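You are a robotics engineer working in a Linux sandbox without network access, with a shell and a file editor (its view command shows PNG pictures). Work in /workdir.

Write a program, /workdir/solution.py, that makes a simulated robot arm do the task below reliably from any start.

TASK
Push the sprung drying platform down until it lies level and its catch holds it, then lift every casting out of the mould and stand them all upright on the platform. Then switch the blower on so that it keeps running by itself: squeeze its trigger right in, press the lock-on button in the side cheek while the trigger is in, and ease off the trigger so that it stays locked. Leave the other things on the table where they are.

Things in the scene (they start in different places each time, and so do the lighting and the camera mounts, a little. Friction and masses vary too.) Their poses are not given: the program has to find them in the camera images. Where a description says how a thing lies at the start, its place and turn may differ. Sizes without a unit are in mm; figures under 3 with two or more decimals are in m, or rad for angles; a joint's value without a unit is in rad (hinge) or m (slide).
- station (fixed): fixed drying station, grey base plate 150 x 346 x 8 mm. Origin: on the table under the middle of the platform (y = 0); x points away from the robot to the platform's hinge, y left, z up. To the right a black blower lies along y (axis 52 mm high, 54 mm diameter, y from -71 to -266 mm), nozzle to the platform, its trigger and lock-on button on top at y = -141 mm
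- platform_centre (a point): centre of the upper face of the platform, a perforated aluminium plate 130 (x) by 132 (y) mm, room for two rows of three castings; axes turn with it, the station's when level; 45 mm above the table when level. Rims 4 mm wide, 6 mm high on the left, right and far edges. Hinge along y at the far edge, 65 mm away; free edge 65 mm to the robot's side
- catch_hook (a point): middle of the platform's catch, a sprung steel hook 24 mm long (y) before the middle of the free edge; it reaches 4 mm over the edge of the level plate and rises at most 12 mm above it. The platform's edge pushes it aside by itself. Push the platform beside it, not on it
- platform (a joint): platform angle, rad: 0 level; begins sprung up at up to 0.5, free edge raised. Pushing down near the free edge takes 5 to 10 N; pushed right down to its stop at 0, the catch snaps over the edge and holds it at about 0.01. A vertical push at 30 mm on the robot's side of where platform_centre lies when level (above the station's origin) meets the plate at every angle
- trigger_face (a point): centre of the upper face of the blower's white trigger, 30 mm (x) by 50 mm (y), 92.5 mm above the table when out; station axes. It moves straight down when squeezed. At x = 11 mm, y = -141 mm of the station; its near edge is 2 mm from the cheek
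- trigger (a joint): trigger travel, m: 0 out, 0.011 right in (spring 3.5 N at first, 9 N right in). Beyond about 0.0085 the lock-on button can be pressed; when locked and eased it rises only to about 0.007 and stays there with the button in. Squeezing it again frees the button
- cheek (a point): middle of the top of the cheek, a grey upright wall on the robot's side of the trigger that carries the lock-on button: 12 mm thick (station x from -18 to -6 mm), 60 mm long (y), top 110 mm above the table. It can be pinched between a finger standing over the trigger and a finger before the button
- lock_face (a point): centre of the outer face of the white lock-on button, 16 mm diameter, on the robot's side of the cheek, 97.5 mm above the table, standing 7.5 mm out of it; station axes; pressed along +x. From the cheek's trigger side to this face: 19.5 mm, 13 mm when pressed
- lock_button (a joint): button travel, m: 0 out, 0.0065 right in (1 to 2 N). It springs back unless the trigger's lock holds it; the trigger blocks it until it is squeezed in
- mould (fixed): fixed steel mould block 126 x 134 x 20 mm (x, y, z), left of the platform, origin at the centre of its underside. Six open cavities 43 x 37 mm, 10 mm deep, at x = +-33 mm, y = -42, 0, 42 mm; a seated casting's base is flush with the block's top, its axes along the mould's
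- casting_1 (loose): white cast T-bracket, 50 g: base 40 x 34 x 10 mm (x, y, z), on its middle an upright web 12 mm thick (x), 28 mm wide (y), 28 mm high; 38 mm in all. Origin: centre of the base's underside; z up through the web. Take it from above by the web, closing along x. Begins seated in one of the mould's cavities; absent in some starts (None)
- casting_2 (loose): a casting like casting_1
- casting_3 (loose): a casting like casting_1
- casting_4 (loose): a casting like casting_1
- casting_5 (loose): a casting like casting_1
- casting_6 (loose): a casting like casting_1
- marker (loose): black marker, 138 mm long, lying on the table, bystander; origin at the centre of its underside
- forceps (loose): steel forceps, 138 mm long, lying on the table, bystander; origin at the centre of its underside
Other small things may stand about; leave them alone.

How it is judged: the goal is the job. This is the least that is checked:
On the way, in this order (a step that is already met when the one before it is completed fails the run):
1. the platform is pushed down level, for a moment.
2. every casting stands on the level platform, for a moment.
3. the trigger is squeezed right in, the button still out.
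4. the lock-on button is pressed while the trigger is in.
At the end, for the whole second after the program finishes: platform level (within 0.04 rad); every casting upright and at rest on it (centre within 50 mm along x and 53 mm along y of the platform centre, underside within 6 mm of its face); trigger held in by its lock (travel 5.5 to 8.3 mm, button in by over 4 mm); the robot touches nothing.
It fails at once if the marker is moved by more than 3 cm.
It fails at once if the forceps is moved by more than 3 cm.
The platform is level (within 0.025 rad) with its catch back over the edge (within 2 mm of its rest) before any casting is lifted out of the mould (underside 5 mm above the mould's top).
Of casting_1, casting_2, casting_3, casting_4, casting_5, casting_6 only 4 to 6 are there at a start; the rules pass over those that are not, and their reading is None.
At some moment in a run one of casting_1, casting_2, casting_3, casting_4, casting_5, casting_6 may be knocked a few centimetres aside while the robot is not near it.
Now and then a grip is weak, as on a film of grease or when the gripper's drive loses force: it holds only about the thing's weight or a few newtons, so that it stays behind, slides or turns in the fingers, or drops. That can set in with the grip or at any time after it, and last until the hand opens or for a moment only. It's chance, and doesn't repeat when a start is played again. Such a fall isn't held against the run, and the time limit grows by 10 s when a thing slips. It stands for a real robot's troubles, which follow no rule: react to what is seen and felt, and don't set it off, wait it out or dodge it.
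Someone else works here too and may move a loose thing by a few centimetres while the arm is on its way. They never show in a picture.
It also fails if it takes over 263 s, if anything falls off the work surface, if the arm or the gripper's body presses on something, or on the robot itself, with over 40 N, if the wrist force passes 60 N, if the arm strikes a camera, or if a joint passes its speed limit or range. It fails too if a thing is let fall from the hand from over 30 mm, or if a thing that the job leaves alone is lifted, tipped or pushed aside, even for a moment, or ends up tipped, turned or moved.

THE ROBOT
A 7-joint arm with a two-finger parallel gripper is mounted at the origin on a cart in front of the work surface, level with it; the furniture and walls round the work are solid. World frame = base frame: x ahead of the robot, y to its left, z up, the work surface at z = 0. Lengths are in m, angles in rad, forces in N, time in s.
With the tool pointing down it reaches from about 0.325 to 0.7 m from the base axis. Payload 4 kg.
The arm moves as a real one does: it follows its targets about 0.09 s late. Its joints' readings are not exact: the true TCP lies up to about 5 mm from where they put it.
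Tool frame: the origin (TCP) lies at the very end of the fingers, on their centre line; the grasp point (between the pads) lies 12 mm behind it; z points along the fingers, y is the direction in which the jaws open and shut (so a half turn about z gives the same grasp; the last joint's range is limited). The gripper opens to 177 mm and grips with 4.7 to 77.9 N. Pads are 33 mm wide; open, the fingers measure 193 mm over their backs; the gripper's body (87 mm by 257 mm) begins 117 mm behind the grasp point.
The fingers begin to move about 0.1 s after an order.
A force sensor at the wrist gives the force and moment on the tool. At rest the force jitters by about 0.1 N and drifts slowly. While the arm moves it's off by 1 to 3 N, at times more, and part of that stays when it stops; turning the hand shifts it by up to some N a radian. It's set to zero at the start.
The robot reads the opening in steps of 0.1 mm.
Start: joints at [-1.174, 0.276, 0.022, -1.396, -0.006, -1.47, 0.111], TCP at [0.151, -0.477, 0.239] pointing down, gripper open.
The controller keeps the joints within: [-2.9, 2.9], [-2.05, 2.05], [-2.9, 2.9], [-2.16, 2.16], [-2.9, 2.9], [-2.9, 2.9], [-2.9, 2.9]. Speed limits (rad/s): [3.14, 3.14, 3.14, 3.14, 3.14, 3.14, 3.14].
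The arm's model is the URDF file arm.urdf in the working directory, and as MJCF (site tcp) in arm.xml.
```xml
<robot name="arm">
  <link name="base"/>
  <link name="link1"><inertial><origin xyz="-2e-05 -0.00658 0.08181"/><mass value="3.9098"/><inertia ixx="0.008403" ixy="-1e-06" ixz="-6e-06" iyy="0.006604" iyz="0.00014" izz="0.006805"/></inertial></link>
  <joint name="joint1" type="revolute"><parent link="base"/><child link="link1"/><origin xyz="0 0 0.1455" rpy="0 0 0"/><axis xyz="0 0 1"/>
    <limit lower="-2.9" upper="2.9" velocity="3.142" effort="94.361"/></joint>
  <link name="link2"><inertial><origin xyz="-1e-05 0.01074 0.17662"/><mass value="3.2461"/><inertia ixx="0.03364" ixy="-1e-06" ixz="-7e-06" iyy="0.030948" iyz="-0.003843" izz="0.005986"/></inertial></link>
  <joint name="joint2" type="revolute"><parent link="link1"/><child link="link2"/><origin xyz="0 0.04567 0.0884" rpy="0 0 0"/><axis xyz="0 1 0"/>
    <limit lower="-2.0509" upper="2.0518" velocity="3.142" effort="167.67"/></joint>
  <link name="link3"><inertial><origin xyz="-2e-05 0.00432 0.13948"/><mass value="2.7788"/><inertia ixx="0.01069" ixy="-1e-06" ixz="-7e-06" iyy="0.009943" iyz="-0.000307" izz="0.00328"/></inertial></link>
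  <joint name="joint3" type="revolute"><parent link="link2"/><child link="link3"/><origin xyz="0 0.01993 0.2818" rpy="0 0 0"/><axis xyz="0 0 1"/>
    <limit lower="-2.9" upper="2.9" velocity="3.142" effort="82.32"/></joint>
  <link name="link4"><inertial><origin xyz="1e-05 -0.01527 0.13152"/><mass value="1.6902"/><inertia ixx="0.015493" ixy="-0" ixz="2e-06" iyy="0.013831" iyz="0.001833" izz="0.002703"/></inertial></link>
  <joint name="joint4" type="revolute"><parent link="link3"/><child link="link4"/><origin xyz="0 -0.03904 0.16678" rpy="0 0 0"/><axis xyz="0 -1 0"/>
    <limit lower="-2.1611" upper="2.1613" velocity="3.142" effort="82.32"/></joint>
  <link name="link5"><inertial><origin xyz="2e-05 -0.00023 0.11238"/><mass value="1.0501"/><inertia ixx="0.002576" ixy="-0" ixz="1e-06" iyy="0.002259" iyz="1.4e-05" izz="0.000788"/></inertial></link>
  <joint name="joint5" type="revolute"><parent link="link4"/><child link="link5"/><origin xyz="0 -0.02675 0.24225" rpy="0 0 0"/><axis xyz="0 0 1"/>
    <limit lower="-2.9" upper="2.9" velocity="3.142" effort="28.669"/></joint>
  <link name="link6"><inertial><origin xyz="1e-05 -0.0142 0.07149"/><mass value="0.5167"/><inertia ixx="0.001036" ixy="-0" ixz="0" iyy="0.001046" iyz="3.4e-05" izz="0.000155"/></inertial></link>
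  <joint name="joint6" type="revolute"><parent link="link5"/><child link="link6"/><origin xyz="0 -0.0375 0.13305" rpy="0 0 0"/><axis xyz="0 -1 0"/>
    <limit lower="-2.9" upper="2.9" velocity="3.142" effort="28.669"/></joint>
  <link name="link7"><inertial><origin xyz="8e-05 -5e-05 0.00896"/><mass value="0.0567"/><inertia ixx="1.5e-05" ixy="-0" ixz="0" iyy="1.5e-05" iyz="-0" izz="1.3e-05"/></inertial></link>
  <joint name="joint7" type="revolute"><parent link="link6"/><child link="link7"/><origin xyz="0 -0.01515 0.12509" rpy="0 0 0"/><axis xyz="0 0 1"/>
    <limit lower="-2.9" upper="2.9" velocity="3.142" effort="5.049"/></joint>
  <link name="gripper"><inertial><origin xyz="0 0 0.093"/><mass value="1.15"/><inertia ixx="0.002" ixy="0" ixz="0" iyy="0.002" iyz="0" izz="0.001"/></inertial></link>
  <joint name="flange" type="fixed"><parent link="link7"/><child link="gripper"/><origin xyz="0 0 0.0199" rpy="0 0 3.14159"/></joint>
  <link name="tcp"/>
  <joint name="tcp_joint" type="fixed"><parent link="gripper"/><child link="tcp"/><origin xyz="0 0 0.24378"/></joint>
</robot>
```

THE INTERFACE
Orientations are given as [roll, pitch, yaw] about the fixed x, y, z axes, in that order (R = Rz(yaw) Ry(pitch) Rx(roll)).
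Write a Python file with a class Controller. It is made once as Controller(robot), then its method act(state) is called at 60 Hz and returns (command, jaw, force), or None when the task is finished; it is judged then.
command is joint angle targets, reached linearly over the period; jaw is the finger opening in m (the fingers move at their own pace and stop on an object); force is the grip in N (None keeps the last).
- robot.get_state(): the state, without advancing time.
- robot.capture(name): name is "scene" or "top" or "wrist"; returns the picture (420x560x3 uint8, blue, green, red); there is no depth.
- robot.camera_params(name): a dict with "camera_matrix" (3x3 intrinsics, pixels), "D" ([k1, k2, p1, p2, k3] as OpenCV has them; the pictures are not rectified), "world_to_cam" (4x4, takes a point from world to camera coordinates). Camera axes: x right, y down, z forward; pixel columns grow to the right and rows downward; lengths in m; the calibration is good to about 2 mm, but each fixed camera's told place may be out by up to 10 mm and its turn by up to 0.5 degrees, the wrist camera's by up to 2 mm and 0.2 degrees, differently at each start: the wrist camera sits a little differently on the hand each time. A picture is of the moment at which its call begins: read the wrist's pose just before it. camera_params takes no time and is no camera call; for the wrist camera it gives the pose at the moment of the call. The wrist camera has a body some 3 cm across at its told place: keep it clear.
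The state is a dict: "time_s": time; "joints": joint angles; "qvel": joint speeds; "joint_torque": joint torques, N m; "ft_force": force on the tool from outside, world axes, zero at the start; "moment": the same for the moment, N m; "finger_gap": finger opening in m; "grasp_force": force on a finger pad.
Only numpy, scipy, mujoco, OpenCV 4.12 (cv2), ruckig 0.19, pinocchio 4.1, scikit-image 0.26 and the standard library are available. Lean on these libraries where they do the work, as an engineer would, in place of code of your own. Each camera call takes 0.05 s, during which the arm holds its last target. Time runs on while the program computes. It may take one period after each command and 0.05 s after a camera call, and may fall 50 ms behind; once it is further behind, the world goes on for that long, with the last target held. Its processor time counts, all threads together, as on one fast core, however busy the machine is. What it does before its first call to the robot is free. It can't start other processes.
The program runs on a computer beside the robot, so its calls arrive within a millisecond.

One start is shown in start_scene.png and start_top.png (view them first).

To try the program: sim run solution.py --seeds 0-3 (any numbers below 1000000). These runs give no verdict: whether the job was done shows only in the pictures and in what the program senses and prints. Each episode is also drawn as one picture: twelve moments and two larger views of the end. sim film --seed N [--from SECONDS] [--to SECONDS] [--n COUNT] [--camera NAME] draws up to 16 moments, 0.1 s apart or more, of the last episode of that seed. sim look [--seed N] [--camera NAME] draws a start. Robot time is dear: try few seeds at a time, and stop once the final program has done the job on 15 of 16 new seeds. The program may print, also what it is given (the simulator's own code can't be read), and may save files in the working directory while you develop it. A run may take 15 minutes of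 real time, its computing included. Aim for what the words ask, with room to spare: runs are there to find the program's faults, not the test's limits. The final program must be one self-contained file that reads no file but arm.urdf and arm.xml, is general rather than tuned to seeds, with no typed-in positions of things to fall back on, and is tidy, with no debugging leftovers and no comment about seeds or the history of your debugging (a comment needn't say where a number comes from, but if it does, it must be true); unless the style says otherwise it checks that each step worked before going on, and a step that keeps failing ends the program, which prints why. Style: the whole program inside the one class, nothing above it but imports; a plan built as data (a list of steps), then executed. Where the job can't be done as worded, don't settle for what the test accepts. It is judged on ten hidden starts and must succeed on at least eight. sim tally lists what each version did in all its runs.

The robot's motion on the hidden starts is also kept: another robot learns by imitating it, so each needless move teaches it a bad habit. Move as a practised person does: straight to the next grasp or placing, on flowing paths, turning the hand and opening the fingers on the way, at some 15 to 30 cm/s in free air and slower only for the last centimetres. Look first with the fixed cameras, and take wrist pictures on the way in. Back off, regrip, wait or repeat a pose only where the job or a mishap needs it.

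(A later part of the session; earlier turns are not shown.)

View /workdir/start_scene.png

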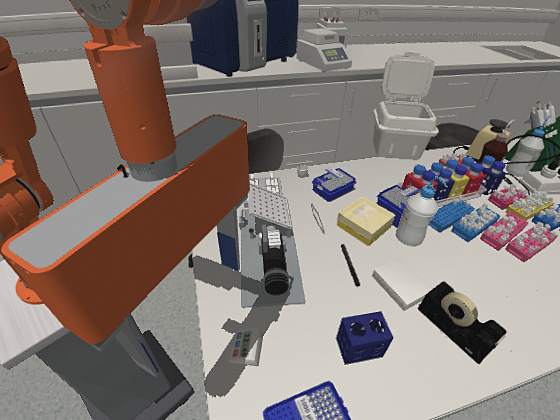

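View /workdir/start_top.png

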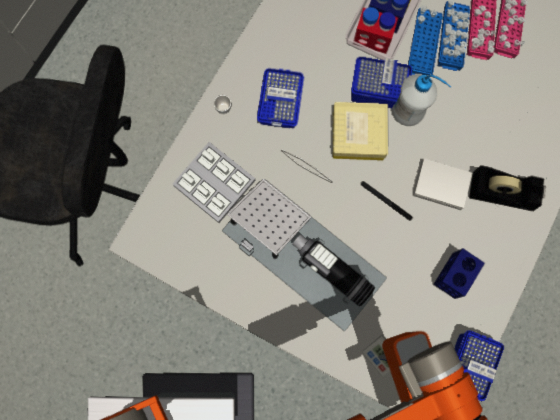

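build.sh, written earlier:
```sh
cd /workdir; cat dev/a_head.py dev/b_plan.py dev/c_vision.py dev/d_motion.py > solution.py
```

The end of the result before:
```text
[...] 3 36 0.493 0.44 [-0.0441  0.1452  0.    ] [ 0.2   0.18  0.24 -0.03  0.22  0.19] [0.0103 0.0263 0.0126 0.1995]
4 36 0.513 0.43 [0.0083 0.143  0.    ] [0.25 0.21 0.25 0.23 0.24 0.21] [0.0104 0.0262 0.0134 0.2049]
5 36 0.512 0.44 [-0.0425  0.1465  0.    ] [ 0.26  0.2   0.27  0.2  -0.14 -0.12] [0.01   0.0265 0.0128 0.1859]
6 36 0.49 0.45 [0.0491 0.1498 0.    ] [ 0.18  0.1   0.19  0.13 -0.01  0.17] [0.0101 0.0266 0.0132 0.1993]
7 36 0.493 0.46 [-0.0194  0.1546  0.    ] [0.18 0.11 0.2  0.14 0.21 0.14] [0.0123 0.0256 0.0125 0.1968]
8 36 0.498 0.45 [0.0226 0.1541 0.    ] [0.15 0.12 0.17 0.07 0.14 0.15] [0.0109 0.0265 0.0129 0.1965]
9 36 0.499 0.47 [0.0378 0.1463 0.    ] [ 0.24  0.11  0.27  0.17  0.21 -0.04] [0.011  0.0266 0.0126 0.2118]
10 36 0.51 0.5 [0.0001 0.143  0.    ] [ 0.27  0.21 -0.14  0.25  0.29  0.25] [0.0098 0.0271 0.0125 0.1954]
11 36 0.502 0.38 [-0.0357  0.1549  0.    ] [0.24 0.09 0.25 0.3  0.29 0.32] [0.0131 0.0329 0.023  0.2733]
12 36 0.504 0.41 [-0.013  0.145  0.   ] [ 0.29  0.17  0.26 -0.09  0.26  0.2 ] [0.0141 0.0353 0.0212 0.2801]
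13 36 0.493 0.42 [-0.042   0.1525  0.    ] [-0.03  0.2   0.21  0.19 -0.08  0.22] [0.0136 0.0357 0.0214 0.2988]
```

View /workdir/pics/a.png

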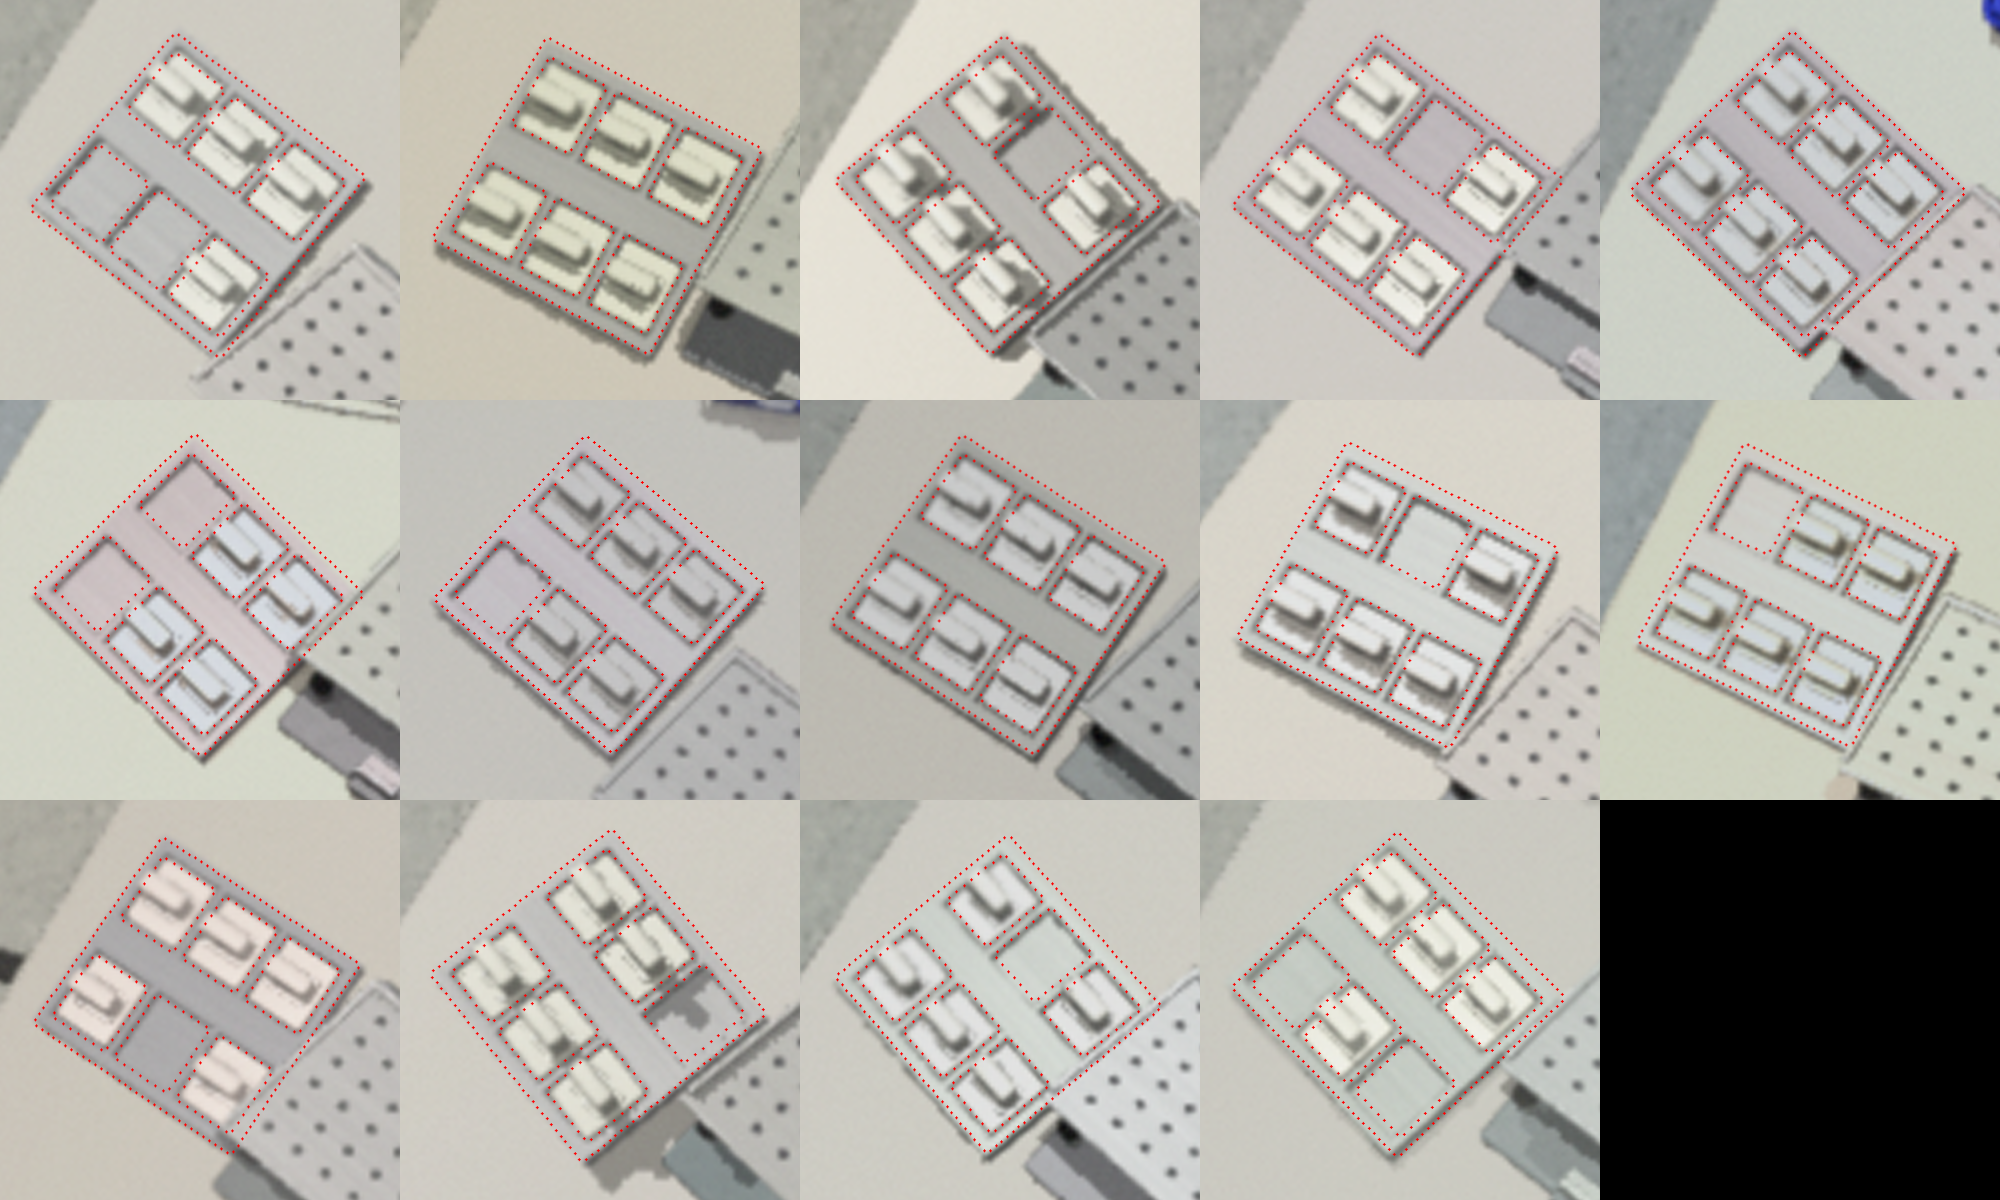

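```bash
cd /workdir; cat >> dev/c_vision.py <<'E'
    def filled_cavities(self, view):
        """Most cavities are filled, so a filled one is one that looks like their median."""
        floor = self.grid(np.linspace(-0.015, 0.015, 16), np.linspace(-0.013, 0.013, 14), [self.MOULD_Z])
        points = self.apply(self.mould, [floor + (x, y, 0) for x, y in self.CAVITIES])
        patches = self.sample(view.grey, self.project(view, points))
        patches -= patches.mean(1, keepdims=True)
        usual = np.median(patches, 0)
        likeness = 2 * patches @ usual / ((patches ** 2).sum(1) + usual @ usual)
        self.likeness = likeness
        return [self.mould @ self.frame(x, y, self.SEAT_Z)
                for (x, y), value in zip(self.CAVITIES, likeness) if value > 0.45]

E
sh dev/build.sh
sed -i 's/^    sc=.*/    C.mould=m.pose;C.filled_cavities(v);sc=C.likeness/' dev/m2.py; python dev/m2.py
cat > dev/rec.py <<'E'

import pickle, time
class Rec(Controller):
    def __init__(s,r):
        s.shots=[];s.log=[];s.tag=None;s.label='';super().__init__(r)
    def make_view(s,camera,params,image,state):
        if s.tag is None: s.tag='%08x'%int(image.astype(np.int64).sum()); print('tag',s.tag)
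        s.shots.append((camera,params,image,state,s.label,dict(station=s.station,mould=s.mould,castings=[getattr(c,'pose',c).copy() for c in s.castings])))
        return super().make_view(camera,params,image,state)
    def act(s,st):
        try: r=super().act(st)
        except Exception:
            import traceback; print(traceback.format_exc()); r=None
        s.log.append(np.r_[st['time_s'],s.target,s.hand()[:3,3],st['ft_force'],st['finger_gap'],st['grasp_force'],s.jaw])
        if r is None: pickle.dump((s.shots,np.array(s.log),s.station),open('/workdir/dev/r_%s.pkl'%s.tag,'wb'))
        return r
E
cat > dev/t1.py <<'E'
class Controller(Rec):
    def L(s,l): s.label=l; return s.look('wrist')
    def execute(s,p):
        v=s.look('top'); s.station,t,n=s.fit_platform(v,s.guess_station(v),.03,np.arange(0,.51,.1))
        s.mould=s.find_mould(v).pose; cs=[np.linalg.inv(s.mould)@c for c in s.filled_cavities(v)]
        s.jaw=0
        yield from s.move(s.down(s.station,-.035,.033,.135),s.FAST,.01)
        v=s.L('plat'); st,t,n=s.fit_platform(v,s.station,.03,[t]); print(t,n,s.local(s.station,st[:3,3]))
        s.mould=st@np.linalg.inv(s.station)@s.mould; s.station=st
        f0=s.upward_force()
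        yield from s.move(s.down(s.station,-.035,.033,.056),s.NEAR,.001)
        yield from s.move(s.down(s.station,-.035,.033,.035),s.CREEP,stop=lambda:s.upward_force()-f0>18)
        print('z',s.hand()[2,3]); 
        yield from s.move(s.down(s.station,-.035,.033,.1),s.FAST,.03); s.jaw=s.OPEN
        for c,(x,y) in zip(cs,s.SLOTS):
            yield from s.move(s.down(s.mould@c,0,0,.08),s.FAST,.01)
            v=s.L('pick'); m=s.fit([v],s.mould_edges(),s.mould,(.006,.006,0,0,0,.03)); print(m.score,m.count,s.local(s.mould,m.pose[:3,3])); s.mould=m.pose
            yield from s.move(s.down(s.mould@c,0,0,s.GRIP_Z),.15,.001)
            yield from s.set_jaw(0,25); print('gap',s.state['finger_gap'],s.state['ft_force'])
            s.L('grip')
            yield from s.move(s.down(s.mould@c,0,0,.102),.2,.01)
            s.L('lift')
            yield from s.move(s.down(s.station,x,y,.112),s.FAST,.005)
            s.L('carry')
            yield from s.move(s.down(s.station,x,y,.067),.15,.001); 
            yield from s.move(s.down(s.station,x,y,.0615),s.CREEP)
            yield from s.set_jaw(s.OPEN,25)
            s.L('released')
            yield from s.move(s.down(s.station,x,y,.1),s.FAST,.005)
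            s.L('up')
        yield from s.move(s.down(s.station,0,.04,.14),s.FAST,.0)
        s.jaw=.038;v=s.L('all'); st,t,n=s.fit_platform(v,s.station,.003,[0]); print(t,n,s.local(s.station,st[:3,3]))
        yield from s.move(s.down(s.station,s.PINCH_X,-.141,.135),s.FAST,.02)
        v=s.L('trig'); e=np.vstack([s.rectangle(.011,-.141,.092,.03,.05),s.rectangle(-.012,-.141,.109,.012,.06)])
        e[:,1]+=.141;T=s.station@s.frame(0,-.141)
        m=s.fit([v],e,T,(.004,.004,0,0,0,0)); print(m.score,m.count,s.local(T,m.pose[:3,3])); T=m.pose
        yield from s.move(s.down(T,s.PINCH_X,0,.096),s.NEAR,.001); f0=s.upward_force()
        yield from s.move(s.down(T,s.PINCH_X,0,.075),s.CREEP,stop=lambda:s.upward_force()-f0>13); z=s.hand()[2,3];print('z',z,s.state['time_s'])
        yield from s.move(s.down(T,s.PINCH_X,0,z-.0015),s.CREEP)
        yield from s.set_jaw(.01,20); yield from s.wait(.3);print(s.state['finger_gap'])
        s.force=6; yield from s.wait(.2)
        yield from s.move(s.down(T,s.PINCH_X,0,z+.007),s.CREEP); yield from s.wait(.2)
        yield from s.set_jaw(.038,20);s.L('eased')
        yield from s.move(s.down(T,s.PINCH_X,0,.135),s.NEAR);s.L('locked');s.jaw=.13
        yield from s.move(s.down(T,0,.05,.17),s.FAST);yield from s.wait(.3);s.L('end');s.look('top');s.look('scene')
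E
cat solution.py dev/rec.py dev/t1.py > dev/p2.py; sim run dev/p2.py --seeds 8-9
```

```text
0 36 0.497 0.44 [0.0297 0.1522 0.    ] [0.91 0.9  0.02 0.9  0.   0.84] [0.0304 0.0403 0.0238 0.2669]
1 36 0.508 0.5 [-0.0181  0.148   0.    ] [0.99 0.98 0.99 0.99 0.98 0.99] [0.0136 0.035  0.0225 0.2638]
2 36 0.493 0.42 [0.0079 0.1524 0.    ] [ 0.98  0.97  0.98 -0.09  0.98  0.98] [0.0133 0.0353 0.0223 0.2593]
3 36 0.493 0.44 [-0.0441  0.1452  0.    ] [ 0.98  0.94  0.99 -0.02  0.98  0.96] [0.0139 0.036  0.022  0.2698]
4 36 0.513 0.43 [0.0083 0.143  0.    ] [0.99 0.98 0.99 0.98 0.98 0.99] [0.0133 0.0333 0.0214 0.2625]
5 36 0.512 0.44 [-0.0425  0.1465  0.    ] [ 0.98  0.95  0.98  0.93 -0.03 -0.06] [0.014  0.0342 0.0213 0.2512]
6 36 0.49 0.45 [0.0491 0.1498 0.    ] [ 0.97  0.99  0.98  0.98 -0.09  0.98] [0.0133 0.0342 0.0214 0.2582]
7 36 0.493 0.46 [-0.0194  0.1546  0.    ] [0.96 0.97 0.99 0.98 0.97 0.95] [0.0132 0.0329 0.0184 0.2503]
8 36 0.498 0.45 [0.0226 0.1541 0.    ] [ 0.98  0.98  1.   -0.08  0.99  0.97] [0.0129 0.0345 0.0171 0.2568]
9 36 0.499 0.47 [0.0378 0.1463 0.    ] [ 0.98  0.97  0.99  0.97  0.98 -0.07] [0.014  0.0289 0.0123 0.1775]
10 36 0.51 0.5 [0.0001 0.143  0.    ] [0.9  0.98 0.01 0.99 0.95 0.96] [0.0094 0.0246 0.0121 0.182 ]
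11 36 0.502 0.38 [-0.0357  0.1549  0.    ] [ 0.98 -0.08  1.    0.99  0.99  0.99] [0.0102 0.0261 0.0125 0.1808]
12 36 0.504 0.41 [-0.013  0.145  0.   ] [ 0.98  0.96  0.99 -0.01  0.98  0.95] [0.0092 0.0248 0.0122 0.2257]
13 36 0.493 0.42 [-0.042   0.1525  0.    ] [-0.01  0.96  0.94  0.95  0.03  0.92] [0.0092 0.0251 0.0129 0.2008]
seed 8: stopped at 23.26 s: the force at the wrist passed 60 N (23.26 s, 0.17 s of it while the program computed)
  peaks (forces smoothed over 0.04 s; joint_speed as a share of its limit): {'wrist_N': 63.01, 'joint_speed': 0.36}; upsets: ['casting_4 knocked at 16.8 s']
  printed:
    tag 0599920d
    0.5007252763434648 33 [-3.88713281e-03  8.28546089e-03  8.95289250e-08]
    z 0.04555287542171835
    0.5683541 198 [-2.77112603e-04 -4.30742641e-05  0.00000000e+00]
    gap 0.011934 [-0.07418815  0.5244728   0.76067529]
    0.62248033 141 [-0.00147042  0.00046939  0.        ]
    gap 0.011934 [0.04775918 0.31888375 0.62258667]
    0.6206783 261 [0.00128374 0.00022464 0.        ]
    gap 0.011934 [0.09334312 0.44979479 0.88670892]
    0.6515758 218 [-0.00060357 -0.00026109  0.        ]
    gap 0.011934 [-0.0651655   0.21504888  0.77301777]
seed 9: ran (38.25 s, 0.18 s of it while the program computed)
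  peaks (forces smoothed over 0.04 s; joint_speed as a share of its limit): {'wrist_N': 23.96, 'joint_speed': 0.37}
  printed:
    tag 05fa7258
    0.49811361294839035 34 [-9.87292977e-03 -5.32458426e-03  6.55928449e-08]
    z 0.045467230870343045
    0.6136496 202 [-1.19533729e-03 -6.82675466e-05  0.00000000e+00]
    gap 0.011934 [ 0.04230287 -0.42683996  0.83744503]
    0.6618884 139 [-0.00082351  0.00079147  0.        ]
    gap 0.011934 [-0.02653515 -0.31248035  0.76103994]
    0.61612475 268 [0.00101627 0.0002397  0.        ]
    gap 0.011934 [-0.07000046 -0.50727463  0.69505016]
    0.5982832 289 [ 0.00035521 -0.00013593  0.        ]
    gap 0.011934 [-0.10468231 -0.25241625  0.72671527]
    0.60890526 268 [-0.00039601 -0.00056523  0.        ]
    gap 0.011934 [-0.15871295 -0.28685197  0.72358401]
    0.08514990527206791 11 [-1.32818991e-04 -1.66460830e-03  4.86550542e-08]
    0.7190158 100 [-0.00141193 -0.00276875  0.        ]
    z 0.08249658673750418 32.9
    0.012636
seed 8 drawn, picture: /workdir/pics/film_19_8.png
seed 9 drawn, picture: /workdir/pics/film_19_9.png
2 run
```

View /workdir/pics/film_19_8.png

```bash
cd /workdir; ls dev/r_*; sim film --seed 8 --from 15 --to 23.2 --n 12 --camera wrist; cat > dev/v.py <<'E'
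from c import *
sh,L,_=pickle.load(open('dev/r_%s.pkl'%sys.argv[1],'rb'))
print([(i,s[4]) for i,s in enumerate(sh)])
tile([cv2.putText((255*(sh[i][2]/255.)**.75).astype(np.uint8),'%d %s'%(i,sh[i][4]),(5,410),0,.6,(0,255,255)) for i in eval(sys.argv[2])],3)
E
python dev/v.py 05fa7258 '[26,27,28,29,30,31,32,33,34,35,36,37]'; python -c "
import pickle,numpy as np
np.set_printoptions(precision=4,suppress=True,linewidth=170)
_,L,S=pickle.load(open('dev/r_05fa7258.pkl','rb'))
for r in L[::4]:
    if 31.8<r[0]<35.8: print(round(r[0],2),(r[1:4]-S[:3,3])@S[:3,:3],(r[7:10]-S[:3,3])@S[:3,:3],(r[10:13]@S[:3,:3]).round(1),r[13:])
"
```

View /workdir/pics/a.png

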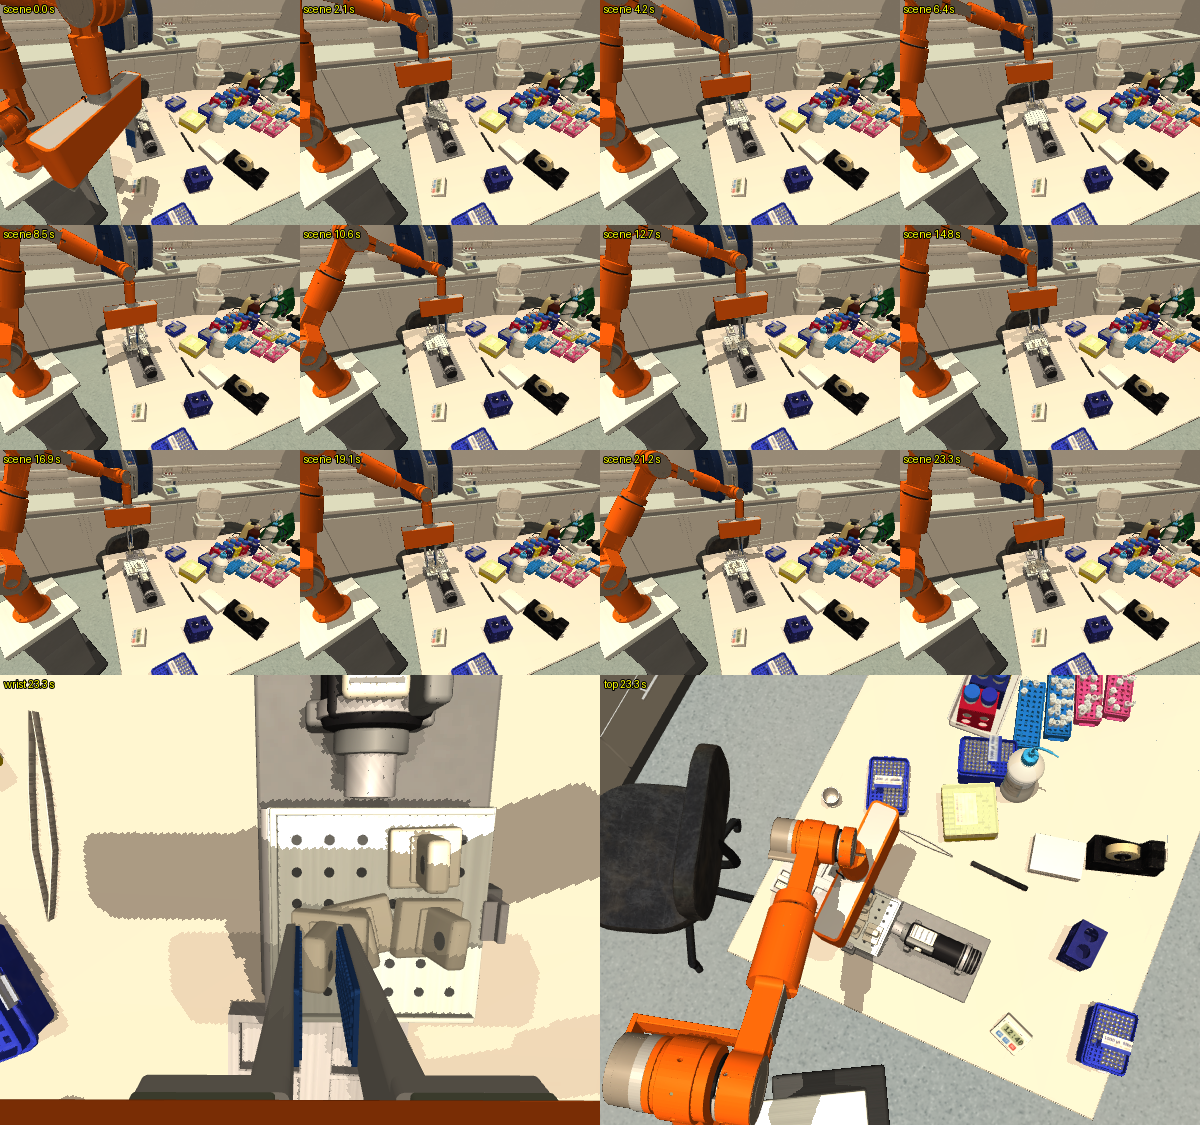

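```text
dev/r_05c94454.pkl
dev/r_05d272e6.pkl
dev/r_05fa7258.pkl
picture: /workdir/pics/part_0_8.png
[(0, ''), (1, 'plat'), (2, 'pick'), (3, 'grip'), (4, 'lift'), (5, 'carry'), (6, 'released'), (7, 'up'), (8, 'pick'), (9, 'grip'), (10, 'lift'), (11, 'carry'), (12, 'released'), (13, 'up'), (14, 'pick'), (15, 'grip'), (16, 'lift'), (17, 'carry'), (18, 'released'), (19, 'up'), (20, 'pick'), (21, 'grip'), (22, 'lift'), (23, 'carry'), (24, 'released'), (25, 'up'), (26, 'pick'), (27, 'grip'), (28, 'lift'), (29, 'carry'), (30, 'released'), (31, 'up'), (32, 'all'), (33, 'trig'), (34, 'eased'), (35, 'locked'), (36, 'end'), (37, 'end'), (38, 'end')]
31.82 [-0.0134 -0.1427  0.1113] [-0.0135 -0.1443  0.1221] [-1.6 -1.2 -0.2] [0.038 0.    0.038]
31.88 [-0.0136 -0.1432  0.1046] [-0.0146 -0.1429  0.1149] [-1.4 -1.9 -0.2] [0.038 0.    0.038]
31.95 [-0.0138 -0.1436  0.099 ] [-0.0133 -0.1404  0.1079] [ 0.6 -0.3  0.7] [0.038 0.    0.038]
32.02 [-0.0139 -0.1437  0.0964] [-0.0125 -0.1406  0.1017] [ 0.7 -0.4 -0.6] [0.038 0.    0.038]
32.08 [-0.0139 -0.1438  0.0953] [-0.0133 -0.1416  0.0976] [-0.2 -0.4 -1.2] [0.038 0.    0.038]
32.15 [-0.0139 -0.1438  0.094 ] [-0.0136 -0.1428  0.0958] [-0.3 -0.1 -0.4] [0.038 0.    0.038]
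32.22 [-0.0139 -0.1438  0.0927] [-0.0135 -0.1436  0.0946] [-0.3 -0.9 -0.1] [0.038 0.    0.038]
32.28 [-0.0139 -0.1438  0.0913] [-0.0135 -0.1433  0.0935] [-0.3 -0.5  2.8] [0.038  1.6365 0.038 ]
32.35 [-0.0139 -0.1438  0.09  ] [-0.0135 -0.1434  0.0926] [-0.6 -0.1  3.6] [0.038  1.8665 0.038 ]
32.42 [-0.0139 -0.1438  0.0887] [-0.0135 -0.1433  0.0913] [-0.3 -0.4  4.4] [0.038  2.1916 0.038 ]
32.48 [-0.0139 -0.1438  0.0873] [-0.0134 -0.1434  0.0899] [-0.3 -0.4  5.1] [0.038  2.5286 0.038 ]
32.55 [-0.0139 -0.1438  0.086 ] [-0.0134 -0.1434  0.0886] [-0.8 -0.1  5.9] [0.038  2.8635 0.038 ]
32.62 [-0.0139 -0.1438  0.0847] [-0.0135 -0.1434  0.0873] [-1.1  0.1  6.3] [0.038  3.1747 0.038 ]
32.68 [-0.0139 -0.1438  0.0833] [-0.0135 -0.1434  0.0861] [-0.6 -0.1  7. ] [0.038 3.473 0.038]
32.75 [-0.0139 -0.1438  0.082 ] [-0.0134 -0.1434  0.0849] [-0.4 -0.3  7.3] [0.038  3.7736 0.038 ]
32.82 [-0.0139 -0.1438  0.0807] [-0.0135 -0.1434  0.0837] [-0.3  0.   7.8] [0.038 4.073 0.038]
32.88 [-0.0139 -0.1438  0.0793] [-0.0134 -0.1434  0.0825] [-0.6  0.2 11.8] [0.038  6.6596 0.038 ]
32.95 [-0.0139 -0.1438  0.0797] [-0.0134 -0.1434  0.0824] [-3.6  0.2 19.2] [0.038  9.6833 0.038 ]
33.02 [-0.0139 -0.1438  0.0808] [-0.0134 -0.1434  0.0824] [-3.7  0.1 18.9] [0.0379 9.5721 0.038 ]
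33.08 [-0.0139 -0.1438  0.081 ] [-0.0134 -0.1434  0.0824] [-3.5  0.2 18.8] [0.0379 9.4305 0.038 ]
33.15 [-0.0139 -0.1438  0.081 ] [-0.0134 -0.1434  0.0824] [-3.6  0.2 18.8] [0.0379 9.4661 0.01  ]
33.22 [-0.0139 -0.1438  0.081 ] [-0.0131 -0.1434  0.0824] [-0.6  0.4 15.4] [0.0372 7.9021 0.01  ]
33.28 [-0.0139 -0.1438  0.081 ] [-0.0094 -0.1434  0.0824] [ 7.7 -0.7 10. ] [0.0285 5.042  0.01  ]
33.35 [-0.0139 -0.1438  0.081 ] [-0.0107 -0.1434  0.0823] [-0.6  0.5 19.8] [ 0.0168 19.3534  0.01  ]
33.42 [-0.0139 -0.1438  0.081 ] [-0.0128 -0.1434  0.0824] [-3.4  0.4 16.5] [ 0.013  27.5382  0.01  ]
33.48 [-0.0139 -0.1438  0.081 ] [-0.013  -0.1433  0.0824] [-4.9  0.3 17.4] [ 0.0126 27.8309  0.01  ]
33.55 [-0.0139 -0.1438  0.081 ] [-0.013  -0.1433  0.0824] [-4.7  0.4 18.3] [ 0.0126 28.235   0.01  ]
33.62 [-0.0139 -0.1438  0.081 ] [-0.013  -0.1433  0.0824] [-4.5  0.4 17.9] [ 0.0126 28.0104  0.01  ]
33.68 [-0.0139 -0.1438  0.081 ] [-0.013  -0.1433  0.0824] [-4.5  0.4 17.9] [ 0.0126 28.0392  0.01  ]
33.75 [-0.0139 -0.1438  0.081 ] [-0.013  -0.1433  0.0824] [-4.5  0.4 18. ] [ 0.0126 28.0832  0.01  ]
33.82 [-0.0139 -0.1438  0.081 ] [-0.013  -0.1434  0.0826] [-4.   0.4 18.8] [ 0.0129 14.0054  0.01  ]
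33.88 [-0.0139 -0.1438  0.081 ] [-0.0131 -0.1434  0.0825] [-3.6  0.2 20.1] [ 0.013  15.2711  0.01  ]
33.95 [-0.0139 -0.1438  0.081 ] [-0.0131 -0.1433  0.0825] [-3.8  0.3 21. ] [ 0.013  15.6072  0.01  ]
34.02 [-0.0139 -0.1438  0.081 ] [-0.0131 -0.1434  0.0825] [-4.   0.5 21.1] [ 0.013  15.5469  0.01  ]
34.08 [-0.0139 -0.1438  0.082 ] [-0.0131 -0.1434  0.0825] [-3.9  0.3 20.8] [ 0.013  15.4537  0.01  ]
34.15 [-0.0139 -0.1438  0.0833] [-0.0131 -0.1434  0.0825] [-1.9 -0.1 19.2] [ 0.013  14.8127  0.01  ]
34.22 [-0.0139 -0.1438  0.0847] [-0.0131 -0.1434  0.0826] [-0.9 -0.5 14.5] [ 0.013  13.3356  0.01  ]
34.28 [-0.0139 -0.1438  0.086 ] [-0.0131 -0.1434  0.0828] [-0.6 -0.6 10.3] [ 0.013 11.278  0.01 ]
34.35 [-0.0139 -0.1438  0.0873] [-0.0131 -0.1433  0.0831] [ 0.8 -0.8  5.7] [0.013  8.1621 0.01  ]
34.42 [-0.0139 -0.1438  0.0887] [-0.0132 -0.1433  0.0835] [ 2.  -0.9  2.3] [0.0129 7.3052 0.01  ]
34.48 [-0.0139 -0.1438  0.0895] [-0.0132 -0.1433  0.0848] [ 2.6 -0.7  1.3] [0.0129 7.3623 0.01  ]
34.55 [-0.0139 -0.1438  0.0895] [-0.0132 -0.1433  0.0863] [ 3.5 -1.  -2.4] [0.0129 6.6811 0.01  ]
34.62 [-0.0139 -0.1438  0.0895] [-0.0132 -0.1433  0.0864] [ 5.8 -1.4 -6.9] [0.013  6.5039 0.01  ]
34.68 [-0.0139 -0.1438  0.0895] [-0.0132 -0.1433  0.0865] [ 6.1 -1.4 -8.3] [0.013  6.4054 0.01  ]
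34.75 [-0.0139 -0.1438  0.0895] [-0.0131 -0.1433  0.0865] [  8.3  -2.  -11.3] [ 0.0125 22.7523  0.038 ]
34.82 [-0.0139 -0.1438  0.0895] [-0.0131 -0.1433  0.0865] [ 7.4 -1.7 -9.9] [ 0.0125 22.1293  0.038 ]
34.88 [-0.0139 -0.1438  0.0895] [-0.0152 -0.1432  0.0869] [ 0.2 -0.3 -0.8] [0.0168 0.     0.038 ]
34.95 [-0.0139 -0.1438  0.0895] [-0.0179 -0.1431  0.0873] [-1.4 -0.5 -0.5] [0.028 0.    0.038]
35.02 [-0.0139 -0.1438  0.0895] [-0.0168 -0.1433  0.0879] [ 0.  -0.5 -0.3] [0.0355 0.     0.038 ]
35.13 [-0.0139 -0.1438  0.0895] [-0.0153 -0.1435  0.0887] [-0.3 -0.7  0. ] [0.0378 0.     0.038 ]
35.2 [-0.0139 -0.1438  0.0908] [-0.0151 -0.1436  0.089 ] [-0.4 -0.8 -0.2] [0.0379 0.     0.038 ]
35.27 [-0.0139 -0.1438  0.0952] [-0.0149 -0.1436  0.0898] [ 0.  -0.1 -0.3] [0.038 0.    0.038]
35.33 [-0.0139 -0.1438  0.1016] [-0.0149 -0.1436  0.093 ] [-0.5 -0.  -0.7] [0.038 0.    0.038]
35.4 [-0.0139 -0.1438  0.1083] [-0.0145 -0.1437  0.0987] [-0.1 -0.4 -0.5] [0.038 0.    0.038]
35.47 [-0.0139 -0.1438  0.115 ] [-0.0141 -0.1438  0.1054] [-1.3 -0.7 -0.2] [0.038 0.    0.038]
35.53 [-0.0139 -0.1438  0.1216] [-0.0139 -0.1438  0.1122] [-0.5 -1.  -0.3] [0.038 0.    0.038]
35.6 [-0.0139 -0.1438  0.1282] [-0.0138 -0.1438  0.119 ] [-0.7 -1.  -0.1] [0.038 0.    0.038]
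35.67 [-0.0139 -0.1438  0.1331] [-0.0138 -0.1438  0.1256] [-0.1  0.1  0.4] [0.038 0.    0.038]
35.73 [-0.0139 -0.1438  0.1349] [-0.0136 -0.1438  0.1312] [-0.3 -0.6  0.6] [0.038 0.    0.038]
```

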